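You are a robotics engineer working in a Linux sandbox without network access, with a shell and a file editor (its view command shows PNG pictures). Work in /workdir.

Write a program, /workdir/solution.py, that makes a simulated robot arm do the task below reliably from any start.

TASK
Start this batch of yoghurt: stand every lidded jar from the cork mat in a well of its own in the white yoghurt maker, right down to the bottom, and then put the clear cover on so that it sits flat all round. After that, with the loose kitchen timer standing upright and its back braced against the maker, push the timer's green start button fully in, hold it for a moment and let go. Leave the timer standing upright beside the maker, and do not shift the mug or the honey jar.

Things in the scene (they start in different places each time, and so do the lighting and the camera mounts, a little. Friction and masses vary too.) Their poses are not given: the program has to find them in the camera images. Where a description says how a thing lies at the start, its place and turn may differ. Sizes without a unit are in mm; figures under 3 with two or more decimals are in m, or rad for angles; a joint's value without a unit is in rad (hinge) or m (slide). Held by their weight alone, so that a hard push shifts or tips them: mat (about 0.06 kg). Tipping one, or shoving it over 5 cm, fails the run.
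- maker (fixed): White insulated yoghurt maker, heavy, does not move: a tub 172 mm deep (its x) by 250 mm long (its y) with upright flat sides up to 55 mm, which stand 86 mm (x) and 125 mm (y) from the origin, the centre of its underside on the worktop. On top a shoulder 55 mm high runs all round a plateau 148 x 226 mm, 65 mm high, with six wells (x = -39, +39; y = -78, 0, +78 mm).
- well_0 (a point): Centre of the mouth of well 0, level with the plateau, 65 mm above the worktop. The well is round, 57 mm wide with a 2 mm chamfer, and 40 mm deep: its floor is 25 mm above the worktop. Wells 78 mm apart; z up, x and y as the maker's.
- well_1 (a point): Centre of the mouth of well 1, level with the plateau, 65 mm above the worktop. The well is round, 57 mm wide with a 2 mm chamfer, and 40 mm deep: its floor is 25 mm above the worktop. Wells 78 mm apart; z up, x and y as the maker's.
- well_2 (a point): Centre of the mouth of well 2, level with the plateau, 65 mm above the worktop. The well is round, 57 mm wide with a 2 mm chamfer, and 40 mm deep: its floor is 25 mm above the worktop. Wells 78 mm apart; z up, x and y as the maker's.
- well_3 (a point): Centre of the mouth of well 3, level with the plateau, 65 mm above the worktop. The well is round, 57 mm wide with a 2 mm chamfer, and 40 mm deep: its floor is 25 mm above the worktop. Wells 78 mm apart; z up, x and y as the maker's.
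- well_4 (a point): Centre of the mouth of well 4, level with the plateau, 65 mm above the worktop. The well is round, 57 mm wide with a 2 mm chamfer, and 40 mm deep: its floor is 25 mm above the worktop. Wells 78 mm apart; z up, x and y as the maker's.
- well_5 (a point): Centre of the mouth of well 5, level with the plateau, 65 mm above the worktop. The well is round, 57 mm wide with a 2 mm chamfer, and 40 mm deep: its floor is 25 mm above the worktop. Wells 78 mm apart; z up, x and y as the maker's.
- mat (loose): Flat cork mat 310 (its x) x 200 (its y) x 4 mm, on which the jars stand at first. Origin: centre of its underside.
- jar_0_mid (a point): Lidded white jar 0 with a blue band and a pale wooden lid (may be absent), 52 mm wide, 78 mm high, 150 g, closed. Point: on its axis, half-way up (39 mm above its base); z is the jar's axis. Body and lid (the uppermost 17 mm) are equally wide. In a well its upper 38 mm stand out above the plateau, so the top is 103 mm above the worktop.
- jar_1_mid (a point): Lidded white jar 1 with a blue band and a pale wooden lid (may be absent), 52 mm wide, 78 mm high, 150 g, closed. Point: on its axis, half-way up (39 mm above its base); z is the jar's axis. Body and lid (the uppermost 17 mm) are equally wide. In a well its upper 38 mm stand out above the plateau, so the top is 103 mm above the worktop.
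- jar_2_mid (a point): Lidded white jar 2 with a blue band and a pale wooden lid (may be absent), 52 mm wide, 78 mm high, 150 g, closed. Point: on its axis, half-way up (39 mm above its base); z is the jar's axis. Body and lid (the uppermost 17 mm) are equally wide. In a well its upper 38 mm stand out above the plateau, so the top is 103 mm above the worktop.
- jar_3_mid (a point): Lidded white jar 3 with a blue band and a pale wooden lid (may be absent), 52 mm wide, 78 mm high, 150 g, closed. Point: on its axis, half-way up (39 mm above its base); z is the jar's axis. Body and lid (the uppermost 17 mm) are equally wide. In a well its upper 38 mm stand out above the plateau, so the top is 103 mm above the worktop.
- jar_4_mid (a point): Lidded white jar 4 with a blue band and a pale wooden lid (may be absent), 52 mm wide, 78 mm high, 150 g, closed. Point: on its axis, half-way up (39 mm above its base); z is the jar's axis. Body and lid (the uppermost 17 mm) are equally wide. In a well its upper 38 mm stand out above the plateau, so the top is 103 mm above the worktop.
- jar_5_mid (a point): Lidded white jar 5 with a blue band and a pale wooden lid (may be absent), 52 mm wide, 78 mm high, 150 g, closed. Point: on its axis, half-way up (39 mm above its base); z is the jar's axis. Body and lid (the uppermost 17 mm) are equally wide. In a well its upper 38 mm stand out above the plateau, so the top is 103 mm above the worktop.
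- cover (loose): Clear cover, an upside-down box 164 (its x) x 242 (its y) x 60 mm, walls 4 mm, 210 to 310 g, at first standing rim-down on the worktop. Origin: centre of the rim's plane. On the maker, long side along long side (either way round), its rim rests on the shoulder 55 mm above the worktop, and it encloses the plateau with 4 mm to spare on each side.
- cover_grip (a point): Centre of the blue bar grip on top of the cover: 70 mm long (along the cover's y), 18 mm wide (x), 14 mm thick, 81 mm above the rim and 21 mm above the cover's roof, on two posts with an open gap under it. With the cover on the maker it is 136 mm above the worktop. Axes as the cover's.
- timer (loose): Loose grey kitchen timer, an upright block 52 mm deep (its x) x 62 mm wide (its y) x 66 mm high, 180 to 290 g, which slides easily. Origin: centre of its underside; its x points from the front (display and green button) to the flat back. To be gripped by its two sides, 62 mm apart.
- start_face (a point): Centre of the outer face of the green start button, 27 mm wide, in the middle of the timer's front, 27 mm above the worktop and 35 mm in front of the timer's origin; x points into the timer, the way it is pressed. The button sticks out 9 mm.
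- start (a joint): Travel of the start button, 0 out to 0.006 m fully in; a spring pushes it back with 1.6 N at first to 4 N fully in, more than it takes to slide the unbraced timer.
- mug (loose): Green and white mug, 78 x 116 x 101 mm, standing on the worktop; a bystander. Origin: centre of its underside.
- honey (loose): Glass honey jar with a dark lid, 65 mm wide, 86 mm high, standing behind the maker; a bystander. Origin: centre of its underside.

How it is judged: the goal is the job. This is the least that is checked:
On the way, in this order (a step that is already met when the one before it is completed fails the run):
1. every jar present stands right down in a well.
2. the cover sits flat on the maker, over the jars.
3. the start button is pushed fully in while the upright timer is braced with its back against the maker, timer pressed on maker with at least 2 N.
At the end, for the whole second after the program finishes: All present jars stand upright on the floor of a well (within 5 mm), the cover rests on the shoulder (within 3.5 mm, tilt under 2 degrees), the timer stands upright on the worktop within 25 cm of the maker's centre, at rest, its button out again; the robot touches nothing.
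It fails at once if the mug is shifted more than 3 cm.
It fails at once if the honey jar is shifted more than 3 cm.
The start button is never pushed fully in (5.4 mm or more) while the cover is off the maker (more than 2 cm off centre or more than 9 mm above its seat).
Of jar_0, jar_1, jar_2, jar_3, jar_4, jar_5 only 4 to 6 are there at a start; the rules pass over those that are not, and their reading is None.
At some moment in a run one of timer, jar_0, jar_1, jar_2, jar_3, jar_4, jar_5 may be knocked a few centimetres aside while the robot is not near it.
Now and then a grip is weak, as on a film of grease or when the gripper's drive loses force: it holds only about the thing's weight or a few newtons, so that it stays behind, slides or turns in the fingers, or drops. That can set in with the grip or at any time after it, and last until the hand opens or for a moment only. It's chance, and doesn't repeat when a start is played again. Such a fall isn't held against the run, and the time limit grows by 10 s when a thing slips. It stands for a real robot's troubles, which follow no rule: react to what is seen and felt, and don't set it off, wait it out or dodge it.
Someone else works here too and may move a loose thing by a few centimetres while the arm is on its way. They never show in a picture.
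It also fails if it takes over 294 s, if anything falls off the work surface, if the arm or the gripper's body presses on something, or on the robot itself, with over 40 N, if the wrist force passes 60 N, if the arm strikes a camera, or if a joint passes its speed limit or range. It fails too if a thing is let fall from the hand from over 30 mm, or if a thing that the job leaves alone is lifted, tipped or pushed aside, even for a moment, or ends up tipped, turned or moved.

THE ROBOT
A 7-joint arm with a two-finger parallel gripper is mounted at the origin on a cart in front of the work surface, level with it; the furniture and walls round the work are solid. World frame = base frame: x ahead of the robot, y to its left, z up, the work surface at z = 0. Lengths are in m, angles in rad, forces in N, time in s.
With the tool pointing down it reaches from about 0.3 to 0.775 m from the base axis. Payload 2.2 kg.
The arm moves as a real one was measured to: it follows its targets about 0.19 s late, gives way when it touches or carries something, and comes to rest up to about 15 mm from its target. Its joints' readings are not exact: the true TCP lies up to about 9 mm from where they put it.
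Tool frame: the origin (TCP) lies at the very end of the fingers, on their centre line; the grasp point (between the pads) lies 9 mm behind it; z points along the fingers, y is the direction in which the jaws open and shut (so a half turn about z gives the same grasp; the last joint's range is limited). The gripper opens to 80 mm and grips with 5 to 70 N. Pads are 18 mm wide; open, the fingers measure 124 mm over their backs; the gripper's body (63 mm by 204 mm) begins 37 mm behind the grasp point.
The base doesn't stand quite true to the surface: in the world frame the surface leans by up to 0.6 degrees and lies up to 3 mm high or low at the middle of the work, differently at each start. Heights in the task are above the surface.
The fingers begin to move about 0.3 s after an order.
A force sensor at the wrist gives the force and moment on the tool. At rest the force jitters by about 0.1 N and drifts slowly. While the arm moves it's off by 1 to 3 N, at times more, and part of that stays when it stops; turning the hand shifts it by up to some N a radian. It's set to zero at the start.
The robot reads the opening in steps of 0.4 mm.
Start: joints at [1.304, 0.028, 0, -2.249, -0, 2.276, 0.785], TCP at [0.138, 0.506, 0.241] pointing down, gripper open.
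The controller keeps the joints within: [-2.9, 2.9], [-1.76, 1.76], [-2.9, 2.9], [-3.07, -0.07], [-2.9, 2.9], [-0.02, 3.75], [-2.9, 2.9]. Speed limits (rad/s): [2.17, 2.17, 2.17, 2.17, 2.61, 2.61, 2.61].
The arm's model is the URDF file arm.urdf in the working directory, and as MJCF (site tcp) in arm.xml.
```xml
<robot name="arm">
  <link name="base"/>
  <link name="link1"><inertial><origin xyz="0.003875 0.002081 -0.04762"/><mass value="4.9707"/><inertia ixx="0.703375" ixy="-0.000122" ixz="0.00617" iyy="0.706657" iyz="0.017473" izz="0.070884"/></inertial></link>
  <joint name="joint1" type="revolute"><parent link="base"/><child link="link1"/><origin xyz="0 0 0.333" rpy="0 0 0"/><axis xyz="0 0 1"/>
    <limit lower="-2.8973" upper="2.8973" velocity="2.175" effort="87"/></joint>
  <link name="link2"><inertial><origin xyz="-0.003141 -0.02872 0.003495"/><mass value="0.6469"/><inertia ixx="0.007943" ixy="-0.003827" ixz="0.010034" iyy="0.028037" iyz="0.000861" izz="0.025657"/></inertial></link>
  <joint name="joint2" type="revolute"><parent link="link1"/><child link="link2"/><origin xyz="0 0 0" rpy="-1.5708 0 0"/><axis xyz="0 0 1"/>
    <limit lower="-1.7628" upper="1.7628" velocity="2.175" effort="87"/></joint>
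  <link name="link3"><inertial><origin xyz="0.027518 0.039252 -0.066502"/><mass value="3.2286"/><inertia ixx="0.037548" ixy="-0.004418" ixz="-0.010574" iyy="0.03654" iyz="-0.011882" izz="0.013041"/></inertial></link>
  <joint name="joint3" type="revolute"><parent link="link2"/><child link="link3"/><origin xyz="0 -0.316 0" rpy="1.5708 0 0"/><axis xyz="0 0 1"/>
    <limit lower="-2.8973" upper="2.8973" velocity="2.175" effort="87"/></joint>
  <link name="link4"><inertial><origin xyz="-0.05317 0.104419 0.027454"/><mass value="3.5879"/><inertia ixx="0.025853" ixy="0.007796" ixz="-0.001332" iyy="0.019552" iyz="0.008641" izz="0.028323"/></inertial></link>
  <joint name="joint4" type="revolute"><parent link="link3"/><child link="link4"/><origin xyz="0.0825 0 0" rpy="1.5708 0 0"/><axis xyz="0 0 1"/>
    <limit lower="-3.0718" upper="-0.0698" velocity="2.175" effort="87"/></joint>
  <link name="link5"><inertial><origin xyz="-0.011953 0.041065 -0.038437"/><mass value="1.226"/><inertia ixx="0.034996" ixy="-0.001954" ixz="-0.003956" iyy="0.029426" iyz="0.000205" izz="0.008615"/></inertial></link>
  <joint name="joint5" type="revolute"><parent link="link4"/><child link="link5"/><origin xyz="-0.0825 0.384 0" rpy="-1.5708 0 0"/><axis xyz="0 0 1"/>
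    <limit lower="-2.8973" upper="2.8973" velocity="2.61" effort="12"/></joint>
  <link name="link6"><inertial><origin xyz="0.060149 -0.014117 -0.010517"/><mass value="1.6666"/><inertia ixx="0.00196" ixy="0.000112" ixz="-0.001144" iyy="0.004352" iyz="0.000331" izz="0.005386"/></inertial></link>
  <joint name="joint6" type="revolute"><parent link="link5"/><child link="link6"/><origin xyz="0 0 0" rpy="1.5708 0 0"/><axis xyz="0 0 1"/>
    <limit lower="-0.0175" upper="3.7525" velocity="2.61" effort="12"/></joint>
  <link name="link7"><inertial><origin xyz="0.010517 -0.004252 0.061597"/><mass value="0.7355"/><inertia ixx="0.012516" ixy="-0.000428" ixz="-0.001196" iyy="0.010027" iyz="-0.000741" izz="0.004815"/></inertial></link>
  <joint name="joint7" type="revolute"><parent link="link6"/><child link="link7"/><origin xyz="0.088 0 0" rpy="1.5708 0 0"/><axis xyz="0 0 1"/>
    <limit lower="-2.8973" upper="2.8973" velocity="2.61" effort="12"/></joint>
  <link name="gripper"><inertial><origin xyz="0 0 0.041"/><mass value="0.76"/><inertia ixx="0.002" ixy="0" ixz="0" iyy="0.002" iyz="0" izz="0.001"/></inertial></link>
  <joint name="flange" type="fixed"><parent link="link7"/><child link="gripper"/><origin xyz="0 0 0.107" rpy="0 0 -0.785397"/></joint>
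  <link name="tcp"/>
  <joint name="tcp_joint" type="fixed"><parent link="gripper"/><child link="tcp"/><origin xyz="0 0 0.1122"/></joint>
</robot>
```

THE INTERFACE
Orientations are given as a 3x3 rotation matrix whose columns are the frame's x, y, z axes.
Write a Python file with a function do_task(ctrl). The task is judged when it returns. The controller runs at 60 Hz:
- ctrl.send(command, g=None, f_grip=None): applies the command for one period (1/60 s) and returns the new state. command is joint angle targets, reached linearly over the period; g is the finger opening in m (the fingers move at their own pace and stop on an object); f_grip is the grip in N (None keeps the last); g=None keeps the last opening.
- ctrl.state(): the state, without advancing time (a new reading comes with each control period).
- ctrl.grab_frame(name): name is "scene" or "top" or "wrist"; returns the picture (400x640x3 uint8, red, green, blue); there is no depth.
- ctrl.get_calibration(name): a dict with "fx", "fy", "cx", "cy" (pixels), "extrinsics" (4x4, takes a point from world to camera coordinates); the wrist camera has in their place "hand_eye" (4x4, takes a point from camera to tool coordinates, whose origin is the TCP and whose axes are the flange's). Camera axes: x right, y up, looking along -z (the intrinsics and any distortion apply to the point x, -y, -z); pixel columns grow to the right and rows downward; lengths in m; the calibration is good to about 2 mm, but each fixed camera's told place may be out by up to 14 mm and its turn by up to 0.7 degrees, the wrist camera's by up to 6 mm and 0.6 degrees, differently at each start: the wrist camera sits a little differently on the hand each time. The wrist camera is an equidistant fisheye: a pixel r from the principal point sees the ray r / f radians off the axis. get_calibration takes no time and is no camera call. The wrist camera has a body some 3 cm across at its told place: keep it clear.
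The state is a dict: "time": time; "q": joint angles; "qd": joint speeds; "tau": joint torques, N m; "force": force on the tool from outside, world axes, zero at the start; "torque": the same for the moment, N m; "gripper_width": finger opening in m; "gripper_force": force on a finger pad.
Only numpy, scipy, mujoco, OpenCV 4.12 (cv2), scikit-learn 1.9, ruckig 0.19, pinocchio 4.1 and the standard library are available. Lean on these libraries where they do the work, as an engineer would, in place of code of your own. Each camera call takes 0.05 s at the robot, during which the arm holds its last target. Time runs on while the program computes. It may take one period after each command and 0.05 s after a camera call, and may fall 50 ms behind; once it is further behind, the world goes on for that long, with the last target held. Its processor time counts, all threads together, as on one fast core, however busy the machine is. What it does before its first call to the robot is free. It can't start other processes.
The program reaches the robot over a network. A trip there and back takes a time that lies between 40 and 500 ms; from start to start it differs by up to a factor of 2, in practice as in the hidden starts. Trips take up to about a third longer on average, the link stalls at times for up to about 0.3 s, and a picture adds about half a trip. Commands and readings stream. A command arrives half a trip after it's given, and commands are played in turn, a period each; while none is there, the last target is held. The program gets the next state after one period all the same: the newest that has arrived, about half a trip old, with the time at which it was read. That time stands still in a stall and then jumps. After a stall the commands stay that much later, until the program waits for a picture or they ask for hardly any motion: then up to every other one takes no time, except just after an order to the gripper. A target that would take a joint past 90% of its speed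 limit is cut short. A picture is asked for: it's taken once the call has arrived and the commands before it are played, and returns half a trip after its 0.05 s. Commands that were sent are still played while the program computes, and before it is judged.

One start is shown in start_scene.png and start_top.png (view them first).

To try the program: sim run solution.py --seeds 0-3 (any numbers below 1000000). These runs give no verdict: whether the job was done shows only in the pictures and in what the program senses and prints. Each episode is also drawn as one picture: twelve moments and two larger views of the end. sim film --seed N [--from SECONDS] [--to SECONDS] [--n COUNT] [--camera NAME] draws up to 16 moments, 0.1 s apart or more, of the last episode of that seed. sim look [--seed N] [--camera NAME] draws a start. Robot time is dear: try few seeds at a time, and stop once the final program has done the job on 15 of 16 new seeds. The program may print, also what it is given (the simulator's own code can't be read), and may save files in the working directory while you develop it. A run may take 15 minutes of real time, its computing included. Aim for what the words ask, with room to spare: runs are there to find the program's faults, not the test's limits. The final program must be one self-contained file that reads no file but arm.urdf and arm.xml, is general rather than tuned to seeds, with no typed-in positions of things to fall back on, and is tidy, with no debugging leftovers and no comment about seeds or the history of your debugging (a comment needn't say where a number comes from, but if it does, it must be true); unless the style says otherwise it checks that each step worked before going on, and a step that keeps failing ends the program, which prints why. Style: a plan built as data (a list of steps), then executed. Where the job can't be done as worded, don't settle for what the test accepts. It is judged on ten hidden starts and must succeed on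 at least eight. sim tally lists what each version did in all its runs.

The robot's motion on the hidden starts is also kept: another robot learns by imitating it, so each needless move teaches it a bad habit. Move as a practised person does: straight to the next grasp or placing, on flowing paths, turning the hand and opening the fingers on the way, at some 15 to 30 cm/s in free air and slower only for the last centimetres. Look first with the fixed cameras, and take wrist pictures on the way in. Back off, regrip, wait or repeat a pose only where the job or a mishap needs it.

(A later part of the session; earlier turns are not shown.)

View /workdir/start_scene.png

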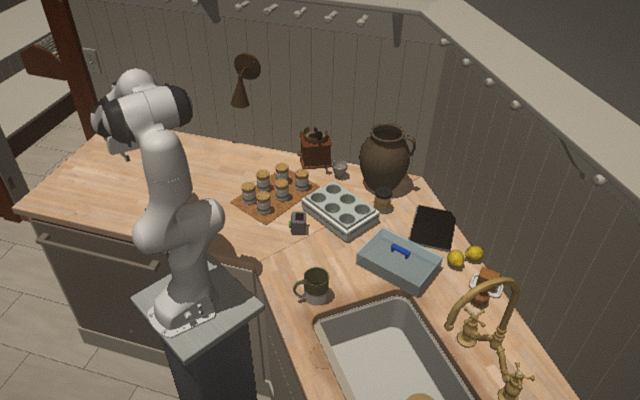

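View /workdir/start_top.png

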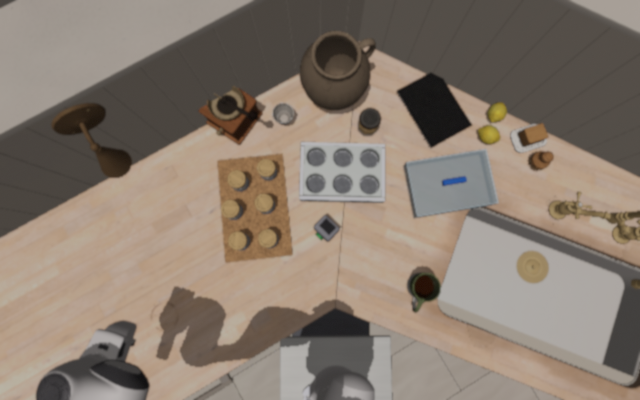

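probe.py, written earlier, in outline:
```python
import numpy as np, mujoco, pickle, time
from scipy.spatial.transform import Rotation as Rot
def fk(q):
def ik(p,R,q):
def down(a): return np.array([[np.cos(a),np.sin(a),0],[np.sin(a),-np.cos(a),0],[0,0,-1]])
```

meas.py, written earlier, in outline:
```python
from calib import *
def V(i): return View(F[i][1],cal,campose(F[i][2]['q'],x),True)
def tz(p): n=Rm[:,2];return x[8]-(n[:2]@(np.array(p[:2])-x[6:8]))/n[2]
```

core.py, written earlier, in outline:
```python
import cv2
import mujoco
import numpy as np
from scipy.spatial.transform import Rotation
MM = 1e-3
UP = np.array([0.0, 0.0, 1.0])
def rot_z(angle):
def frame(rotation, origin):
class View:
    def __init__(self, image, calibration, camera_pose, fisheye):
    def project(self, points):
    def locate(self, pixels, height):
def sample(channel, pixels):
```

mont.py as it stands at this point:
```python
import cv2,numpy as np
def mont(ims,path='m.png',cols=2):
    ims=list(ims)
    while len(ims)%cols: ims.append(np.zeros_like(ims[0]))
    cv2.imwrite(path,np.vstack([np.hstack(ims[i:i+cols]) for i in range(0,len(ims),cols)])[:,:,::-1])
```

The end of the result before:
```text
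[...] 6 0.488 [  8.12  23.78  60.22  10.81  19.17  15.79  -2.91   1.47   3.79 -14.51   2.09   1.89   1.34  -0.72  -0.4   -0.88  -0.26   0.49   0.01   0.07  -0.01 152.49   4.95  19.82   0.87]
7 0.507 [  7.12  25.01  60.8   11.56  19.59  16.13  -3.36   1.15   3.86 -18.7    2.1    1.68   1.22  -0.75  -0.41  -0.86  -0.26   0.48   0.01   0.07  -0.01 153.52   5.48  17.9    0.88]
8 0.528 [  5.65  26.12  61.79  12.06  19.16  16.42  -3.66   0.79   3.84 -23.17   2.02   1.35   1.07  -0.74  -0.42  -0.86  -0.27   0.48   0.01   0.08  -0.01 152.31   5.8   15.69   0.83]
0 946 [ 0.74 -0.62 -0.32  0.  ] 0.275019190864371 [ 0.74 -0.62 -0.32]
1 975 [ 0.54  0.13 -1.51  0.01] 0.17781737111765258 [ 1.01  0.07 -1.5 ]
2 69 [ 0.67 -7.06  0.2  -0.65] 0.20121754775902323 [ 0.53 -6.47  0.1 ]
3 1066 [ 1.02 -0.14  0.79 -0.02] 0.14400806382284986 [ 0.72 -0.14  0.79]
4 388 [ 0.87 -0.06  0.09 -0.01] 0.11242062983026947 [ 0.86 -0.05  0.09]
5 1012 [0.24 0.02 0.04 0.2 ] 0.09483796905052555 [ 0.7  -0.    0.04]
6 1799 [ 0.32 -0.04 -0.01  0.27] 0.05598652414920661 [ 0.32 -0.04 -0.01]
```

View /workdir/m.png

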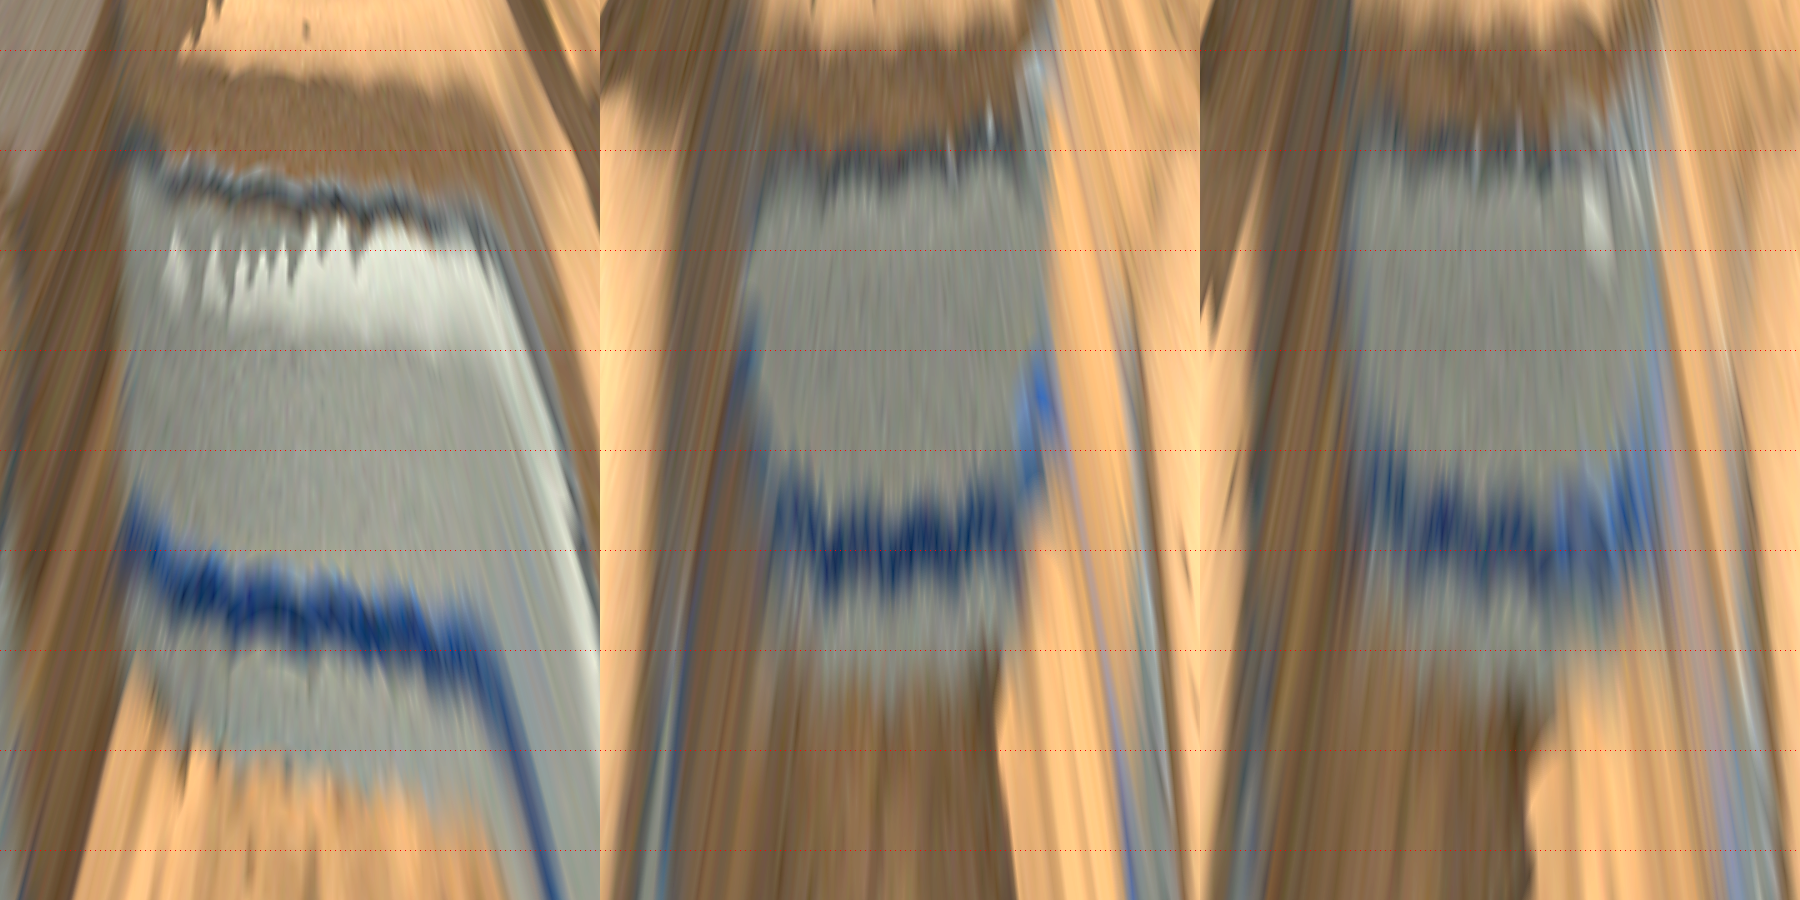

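```bash
cd /workdir; cat >> ident2.py <<'E'
from scipy.optimize import least_squares
D=D[::3]
E=np.array([x[0] for x in D]);V=np.array([x[1] for x in D]);TAU=np.array([x[2] for x in D]);J=np.array([x[4] for x in D]);M=np.array([x[3] for x in D])
JL=np.einsum('nij,nik->njk',J[:,:3],J[:,:3]);JR=np.einsum('nij,nik->njk',J[:,3:],J[:,3:])
def res(x):
    lag=np.clip(x[25],0,9.99);k=int(lag);e=E[:,k]*(1-lag+k)+E[:,k+1]*(lag-k)
    K=np.diag(x[:7])+x[21]*JL+x[22]*JR;B=np.diag(x[7:14])+x[23]*JL+x[24]*JR
    return (np.linalg.solve(K,(TAU-x[14:21]+np.einsum('njk,nk->nj',B,V))[...,None])[...,0]-e).ravel()*1000
x0=np.r_[40,30,50,25,35,25,10,4,6,5,5,3,2,1,np.zeros(7),400,15,37,2,4.5]
r=least_squares(res,x0,x_scale=np.abs(x0)+1,loss='soft_l1');print(r.x,r.fun.reshape(-1,7).std(0))
E
python ident2.py | tail -3
```

```text
5 1012 [0.24 0.02 0.04 0.2 ] 0.09483796905052555 [ 0.7  -0.    0.04]
6 1799 [ 0.32 -0.04 -0.01  0.27] 0.05598652414920661 [ 0.32 -0.04 -0.01]
[ 41.89  29.88  52.99  25.76  35.29  24.92  11.33   5.3    6.37   3.23   5.38   3.3    2.17   1.35  -0.13  -0.01  -0.13  -0.13  -0.02  -0.07   0.07 393.05  14.61  36.11   1.93   7.92] [12.82 11.75  0.81 18.63 13.48 14.55 71.32]
```

```bash
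cd /workdir; cat > ident3.py <<'E'
import pickle,numpy as np,mujoco
from probe import m,d
np.set_printoptions(precision=2,suppress=True,linewidth=200)
for f in('data/p0.pk','data/c0.pk'):
    L=pickle.load(open(f,'rb'))['log'][:2200]
    C=np.array([l[0] for l in L]);Q=np.array([l[1]['q'] for l in L]);V=np.array([l[1]['qd'] for l in L]);T=np.array([l[1]['tau'] for l in L]);t=np.array([l[1]['time'] for l in L])
    out=[]
    for i in range(20,len(L),6):
        if np.linalg.norm(C[i-5]-C[i-6])<.003: continue
        d.qpos[:]=Q[i];d.qvel[:]=V[i];mujoco.mj_forward(m,d);J=np.zeros((6,7));mujoco.mj_jac(m,d,J[:3],J[3:],d.xpos[-1],m.nbody-1)
        K=np.diag([40,30,50,25,35,25,10.])+J.T@np.diag([400]*3+[15]*3)@J;B=np.diag([4,6,5,5,3,2,1.])+J.T@np.diag([37]*3+[2]*3)@J
        c=Q[i]+np.linalg.solve(K,T[i]-d.qfrc_bias+B@V[i])
        ls=np.arange(0,19,.1);cc=np.array([np.interp(i-ls,np.arange(len(C)),C[:,j]) for j in range(7)]).T;r=np.linalg.norm(cc-c,axis=1);out.append('%d:%.1f(%.0f)'%(i,ls[r.argmin()],r.min()*1000))
    print(' '.join(out));print([(i,round(x,3)) for i,x in enumerate(np.diff(t)) if x<.01 or x>.03])
E
python ident3.py
```

```text
20:7.3(4) 26:7.2(6) 32:7.8(3) 38:7.9(7) 44:8.2(6) 50:8.3(8) 56:8.5(12) 62:8.5(11) 68:8.5(13) 74:8.5(12) 80:8.4(11) 86:8.5(7) 92:8.6(11) 164:9.4(4) 170:8.5(4) 176:8.1(6) 182:8.2(3) 188:8.3(3) 194:8.2(7) 200:8.0(7) 272:7.6(7) 278:8.4(4) 284:8.8(9) 290:8.2(6) 296:8.4(7) 302:8.7(10) 308:8.6(10) 314:8.6(14) 320:8.5(11) 326:8.7(11) 332:9.0(10) 338:8.8(9) 410:8.3(3) 416:8.4(4) 422:8.4(4) 428:8.2(3) 434:8.3(3) 440:8.1(3) 446:8.6(6) 452:9.1(3) 512:7.9(4) 518:7.9(5) 524:11.5(2) 530:11.2(4) 536:11.5(3) 542:11.6(5) 548:11.7(5) 554:11.6(6) 620:8.6(2) 626:8.1(3) 632:8.5(6) 638:8.4(10) 644:8.3(10) 650:8.4(13) 656:8.2(14) 662:8.4(14) 668:8.2(10) 674:8.3(9) 680:8.3(9) 686:8.4(4)
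[(149, np.float64(0.15)), (254, np.float64(0.15)), (393, np.float64(0.15)), (498, np.float64(0.142)), (513, np.float64(0.0)), (514, np.float64(0.0)), (515, np.float64(0.0)), (516, np.float64(0.0)), (517, np.float64(0.083)), (603, np.float64(0.15))]
20:11.5(6) 26:10.8(6) 32:11.1(7) 38:11.2(7) 44:11.3(6) 50:11.5(8) 56:11.6(11) 62:11.7(13) 68:11.7(13) 74:11.6(10) 80:11.8(11) 86:11.7(7) 92:12.4(8) 146:7.9(7) 152:8.0(5) 158:8.1(5) 164:8.0(5) 170:8.2(4) 176:8.4(4) 182:8.5(5) 230:6.9(4) 236:7.7(4) 242:7.9(4) 248:8.0(3) 254:8.0(5) 260:8.0(2) 266:8.2(4) 326:8.6(5) 332:8.1(4) 338:8.2(5) 344:8.2(7) 350:8.3(12) 356:8.6(13) 362:8.4(14) 368:8.4(15) 374:8.6(13) 380:8.4(9) 386:8.6(10) 392:8.8(8) 452:9.7(7) 458:8.4(3) 464:8.5(6) 470:8.4(2) 476:8.4(5) 536:9.9(3) 542:11.1(3) 548:11.3(2) 554:11.3(3) 560:11.4(3) 566:11.5(4) 572:11.4(3) 578:11.5(4) 584:11.6(2) 590:11.8(5) 596:11.7(5) 602:11.4(3) 608:11.6(3) 674:8.5(5) 680:9.0(3) 686:8.0(3) 692:8.4(3) 698:8.3(3) 704:8.3(4) 710:8.3(6) 716:8.2(2) 722:8.2(4) 728:8.2(4) 734:8.3(7) 740:8.3(4) 746:8.3(3) 752:8.2(4) 758:8.2(3) 764:8.5(6) 770:8.4(5) 776:8.3(3) 782:8.5(6) 788:8.5(6) 794:8.4(5) 800:8.9(6) 806:8.5(4) 812:9.0(5) 818:8.7(2) 884:8.8(3) 890:8.4(4) 896:8.5(3) 902:8.3(4) 908:8.1(5) 914:8.2(5) 920:8.4(6) 926:12.9(7) 932:11.4(3) 938:12.4(6) 944:12.3(4) 950:12.3(3) 956:12.6(3) 1016:7.7(4) 1022:8.2(4) 1028:8.0(5) 1034:7.9(5) 1040:7.8(4) 1046:7.9(8) 1052:8.0(3) 1058:8.2(2) 1064:8.0(3) 1070:8.2(3) 1076:8.2(4) 1082:8.0(4) 1142:7.9(2) 1148:8.2(4) 1154:8.2(3) 1160:8.1(6) 1166:8.1(3) 1172:8.1(7) 1178:8.3(2) 1184:8.3(5) 1190:8.2(6) 1196:8.3(6) 1202:8.4(7) 1208:8.7(12) 1214:8.5(3) 1220:8.9(3) 1268:7.8(3) 1274:8.1(6) 1280:8.1(5) 1286:8.1(5) 1292:8.3(7) 1298:8.2(7) 1304:8.3(4) 1358:8.2(4) 1364:8.2(8) 1370:8.2(5) 1376:8.2(3) 1382:8.5(3) 1388:8.9(8) 1436:7.2(5) 1442:8.1(3) 1448:8.1(5) 1454:8.1(6) 1460:8.2(6) 1466:8.2(8) 1472:8.3(7) 1478:8.4(8) 1484:8.7(4) 1538:7.1(3) 1544:8.1(5) 1550:8.2(3) 1556:8.2(5) 1562:8.3(5) 1568:8.4(8) 1574:10.4(12) 1580:16.4(12) 1586:18.9(182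) 1592:18.9(193) 1598:18.9(400) 1604:18.9(452) 1610:18.9(468) 1616:18.9(426) 1676:18.0(2) 1682:12.9(4) 1688:17.5(2) 1694:17.7(2) 1700:17.7(4) 1706:17.9(2) 1712:18.1(2) 1718:18.1(2) 1724:18.0(2) 1730:18.1(2) 1736:18.1(3) 1742:18.1(2) 1748:18.0(3) 1808:7.6(5) 1814:7.8(4) 1820:8.0(9) 1826:8.2(3) 1832:8.2(12) 1838:8.4(14) 1844:8.6(14) 1850:8.6(11) 1856:8.6(9) 1862:8.6(7) 1916:10.2(4) 1922:8.5(3) 1928:8.0(3) 1934:8.3(4) 1940:8.6(9) 1946:8.2(4) 1952:8.4(6) 1958:8.6(6) 1964:8.2(3) 1970:8.4(4) 1976:8.6(6) 1982:8.8(6) 1988:8.5(4) 2048:7.6(6) 2054:7.7(7) 2060:7.9(5) 2066:8.0(6) 2072:7.9(8) 2078:8.0(11) 2084:8.1(6) 2090:8.1(5) 2096:8.2(9) 2102:8.3(11) 2108:8.4(5) 2114:8.6(7) 2120:8.8(6) 2168:9.0(2) 2174:8.2(4) 2180:9.7(6) 2186:12.6(13) 2192:16.1(30) 2198:18.9(112)
[(9, np.float64(0.0)), (10, np.float64(0.0)), (11, np.float64(0.0)), (12, np.float64(0.067)), (134, np.float64(0.15)), (217, np.float64(0.15)), (305, np.float64(0.158)), (435, np.float64(0.15)), (518, np.float64(0.142)), (520, np.float64(0.0)), (521, np.float64(0.0)), (522, np.float64(0.0)), (523, np.float64(0.0)), (524, np.float64(0.083)), (646, np.float64(0.15)), (867, np.float64(0.142)), (921, np.float64(0.008)), (922, np.float64(0.0)), (923, np.float64(0.0)), (924, np.float64(0.0)), (925, np.float64(0.0)), (926, np.float64(0.092)), (995, np.float64(0.15)), (1127, np.float64(0.142)), (1251, np.float64(0.0)), (1252, np.float64(0.0)), (1253, np.float64(0.0)), (1254, np.float64(0.0)), (1255, np.float64(0.367)), (1333, np.float64(0.008)), (1334, np.float64(0.0)), (1335, np.float64(0.0)), (1336, np.float64(0.058)), (1343, np.float64(0.375)), (1426, np.float64(0.15)), (1490, np.float64(0.008)), (1491, np.float64(0.0)), (1492, np.float64(0.0)), (1493, np.float64(0.0)), (1494, np.float64(0.0)), (1495, np.float64(0.0)), (1496, np.float64(0.0)), (1497, np.float64(0.0)), (1498, np.float64(0.0)), (1499, np.float64(0.0)), (1500, np.float64(0.0)), (1501, np.float64(0.0)), (1502, np.float64(0.0)), (1503, np.float64(0.225)), (1520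, np.float64(0.142)), (1573, np.float64(0.0)), (1574, np.float64(0.0)), (1575, np.float64(0.0)), (1576, np.float64(0.0)), (1577, np.float64(0.0)), (1578, np.float64(0.0)), (1579, np.float64(0.0)), (1580, np.float64(0.0)), (1581, np.float64(0.0)), (1582, np.float64(0.0)), (1583, np.float64(0.0)), (1584, np.float64(0.0)), (1585, np.float64(0.0)), (1586, np.float64(0.0)), (1587, np.float64(0.0)), (1588, np.float64(0.267)), (1658, np.float64(0.15)), (1669, np.float64(0.0)), (1670, np.float64(0.0)), (1671, np.float64(0.0)), (1672, np.float64(0.0)), (1673, np.float64(0.0)), (1674, np.float64(0.0)), (1675, np.float64(0.0)), (1676, np.float64(0.0)), (1677, np.float64(0.0)), (1678, np.float64(0.0)), (1679, np.float64(0.183)), (1769, np.float64(0.0)), (1770, np.float64(0.0)), (1771, np.float64(0.0)), (1772, np.float64(0.0)), (1773, np.float64(0.0)), (1774, np.float64(0.0)), (1775, np.float64(0.0)), (1776, np.float64(0.0)), (1777, np.float64(0.0)), (1778, np.float64(0.0)), (1779, np.float64(0.183)), (1792, np.float64(0.15)), (1901, np.float64(0.15)), (2029, np.float64(0.15)), (2159, np.float64(0.15))]
```

```bash
cd /workdir; cat > meas3.py <<'E'
from meas import *
L=o['log'];print([(round(l[1]['time'],2),round(l[1]['gripper_width']*1000,1)) for l in L if .001<l[1]['gripper_width']<.08][::6])
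s=pickle.load(open('starts/s0.pk','rb'))
vt,vs=[View(s[n],s['cal'][n],np.linalg.inv(s['cal'][n]['extrinsics']),False) for n in('top','scene')]
P,T=model(x);ims=[]
for v in(vt,vs):
    best=[]
    g=np.hypot(cv2.Sobel(v.light,-1,1,0),cv2.Sobel(v.light,-1,0,1))
    for dx in np.arange(-.04,.04,.002):
        for dy in np.arange(-.04,.04,.002): best.append((sample(g,v.project(P+[dx,dy,0])[None]).sum(),dx,dy))
    _,dx,dy=max(best);v.eye-=[dx,dy,0];print(dx,dy)
A=np.arange(0,6.28,.05)
import sys
c=np.array([.895,.0,0])
def draw(v,k,box):
    im=np.clip(cv2.resize(v.image,None,fx=k,fy=k,interpolation=cv2.INTER_CUBIC)*1.6,0,255).astype('uint8')
    for r,z in((.098,.15),(.058,.27),(.055,0)):
        for p in v.project(arc(r,z,A)[0]+c): cv2.circle(im,tuple(((p+.5)*k).round().astype(int)),1,(255,0,0),-1)
    return im[int(box[1]*k):int(box[1]*k)+600,int(box[0]*k):int(box[0]*k)+960]
mont([draw(vt,3.5,(180,20)),draw(vs,3.5,(240,90)),draw(V(9),1.5,(0,0)),draw(V(7),1.5,(0,0)),draw(V(6),1.5,(0,0)),draw(V(10),1.5,(0,0))])
E
python meas3.py
```

View /workdir/m.png

```text
[(39.23, 79.4), (39.33, 71.1), (39.43, 61.6), (39.53, 51.4), (39.63, 41.5), (39.73, 31.6), (39.83, 21.3), (39.93, 11.5), (40.03, 2.4)]
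0.00600000000000004 -0.001999999999999967
0.004000000000000038 0.004000000000000038
```

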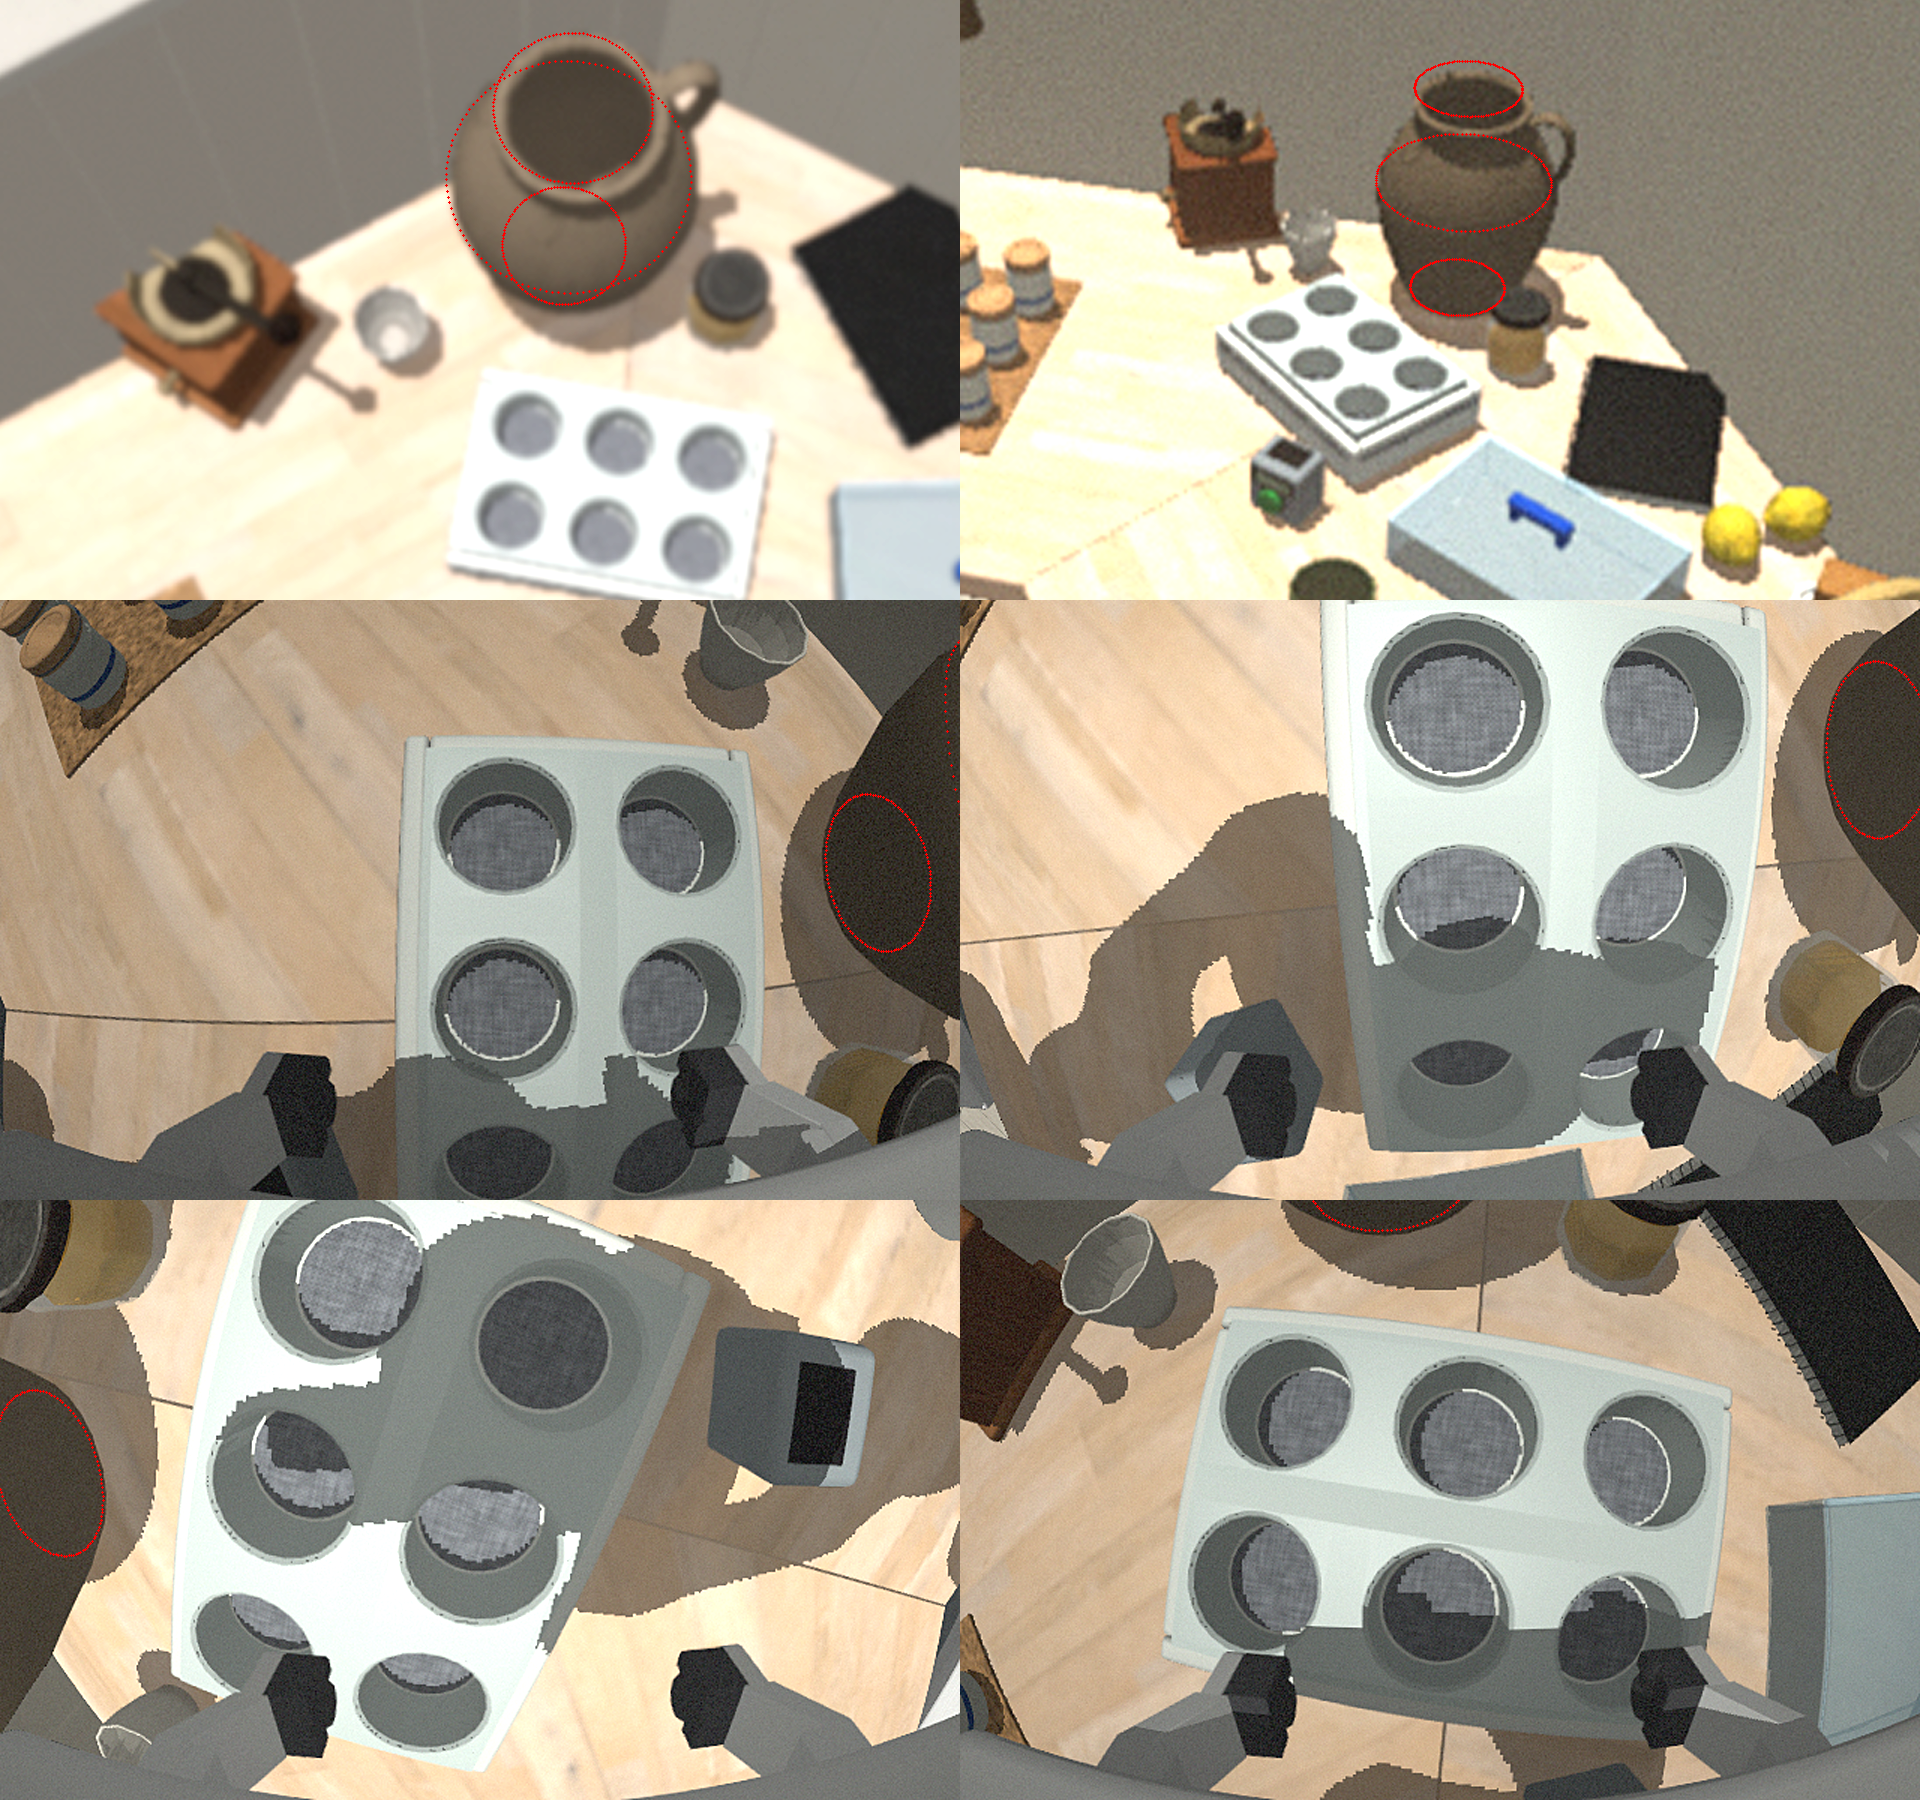

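```bash
cd /workdir; python -c "
from core import *
import pickle;from mont import *
ims=[]
for s in (10,14,20,23,24,25,32,33):
    o=pickle.load(open(f'starts/s{s}.pk','rb'))
    for n,(x,y) in(('top',(170,70)),('scene',(180,110))):
        v=View(o[n],o['cal'][n],np.eye(4),False)
        for ch in(v.warm*200+80,(v.light-np.percentile(v.light,90))*150+240):
            ims.append(cv2.cvtColor(cv2.resize(np.clip(ch[y:y+150+50*0+30,x:x+240],0,255).astype('uint8'),None,fx=2,fy=1.4),cv2.COLOR_GRAY2RGB))
mont(ims,cols=4)"
```

View /workdir/m.png

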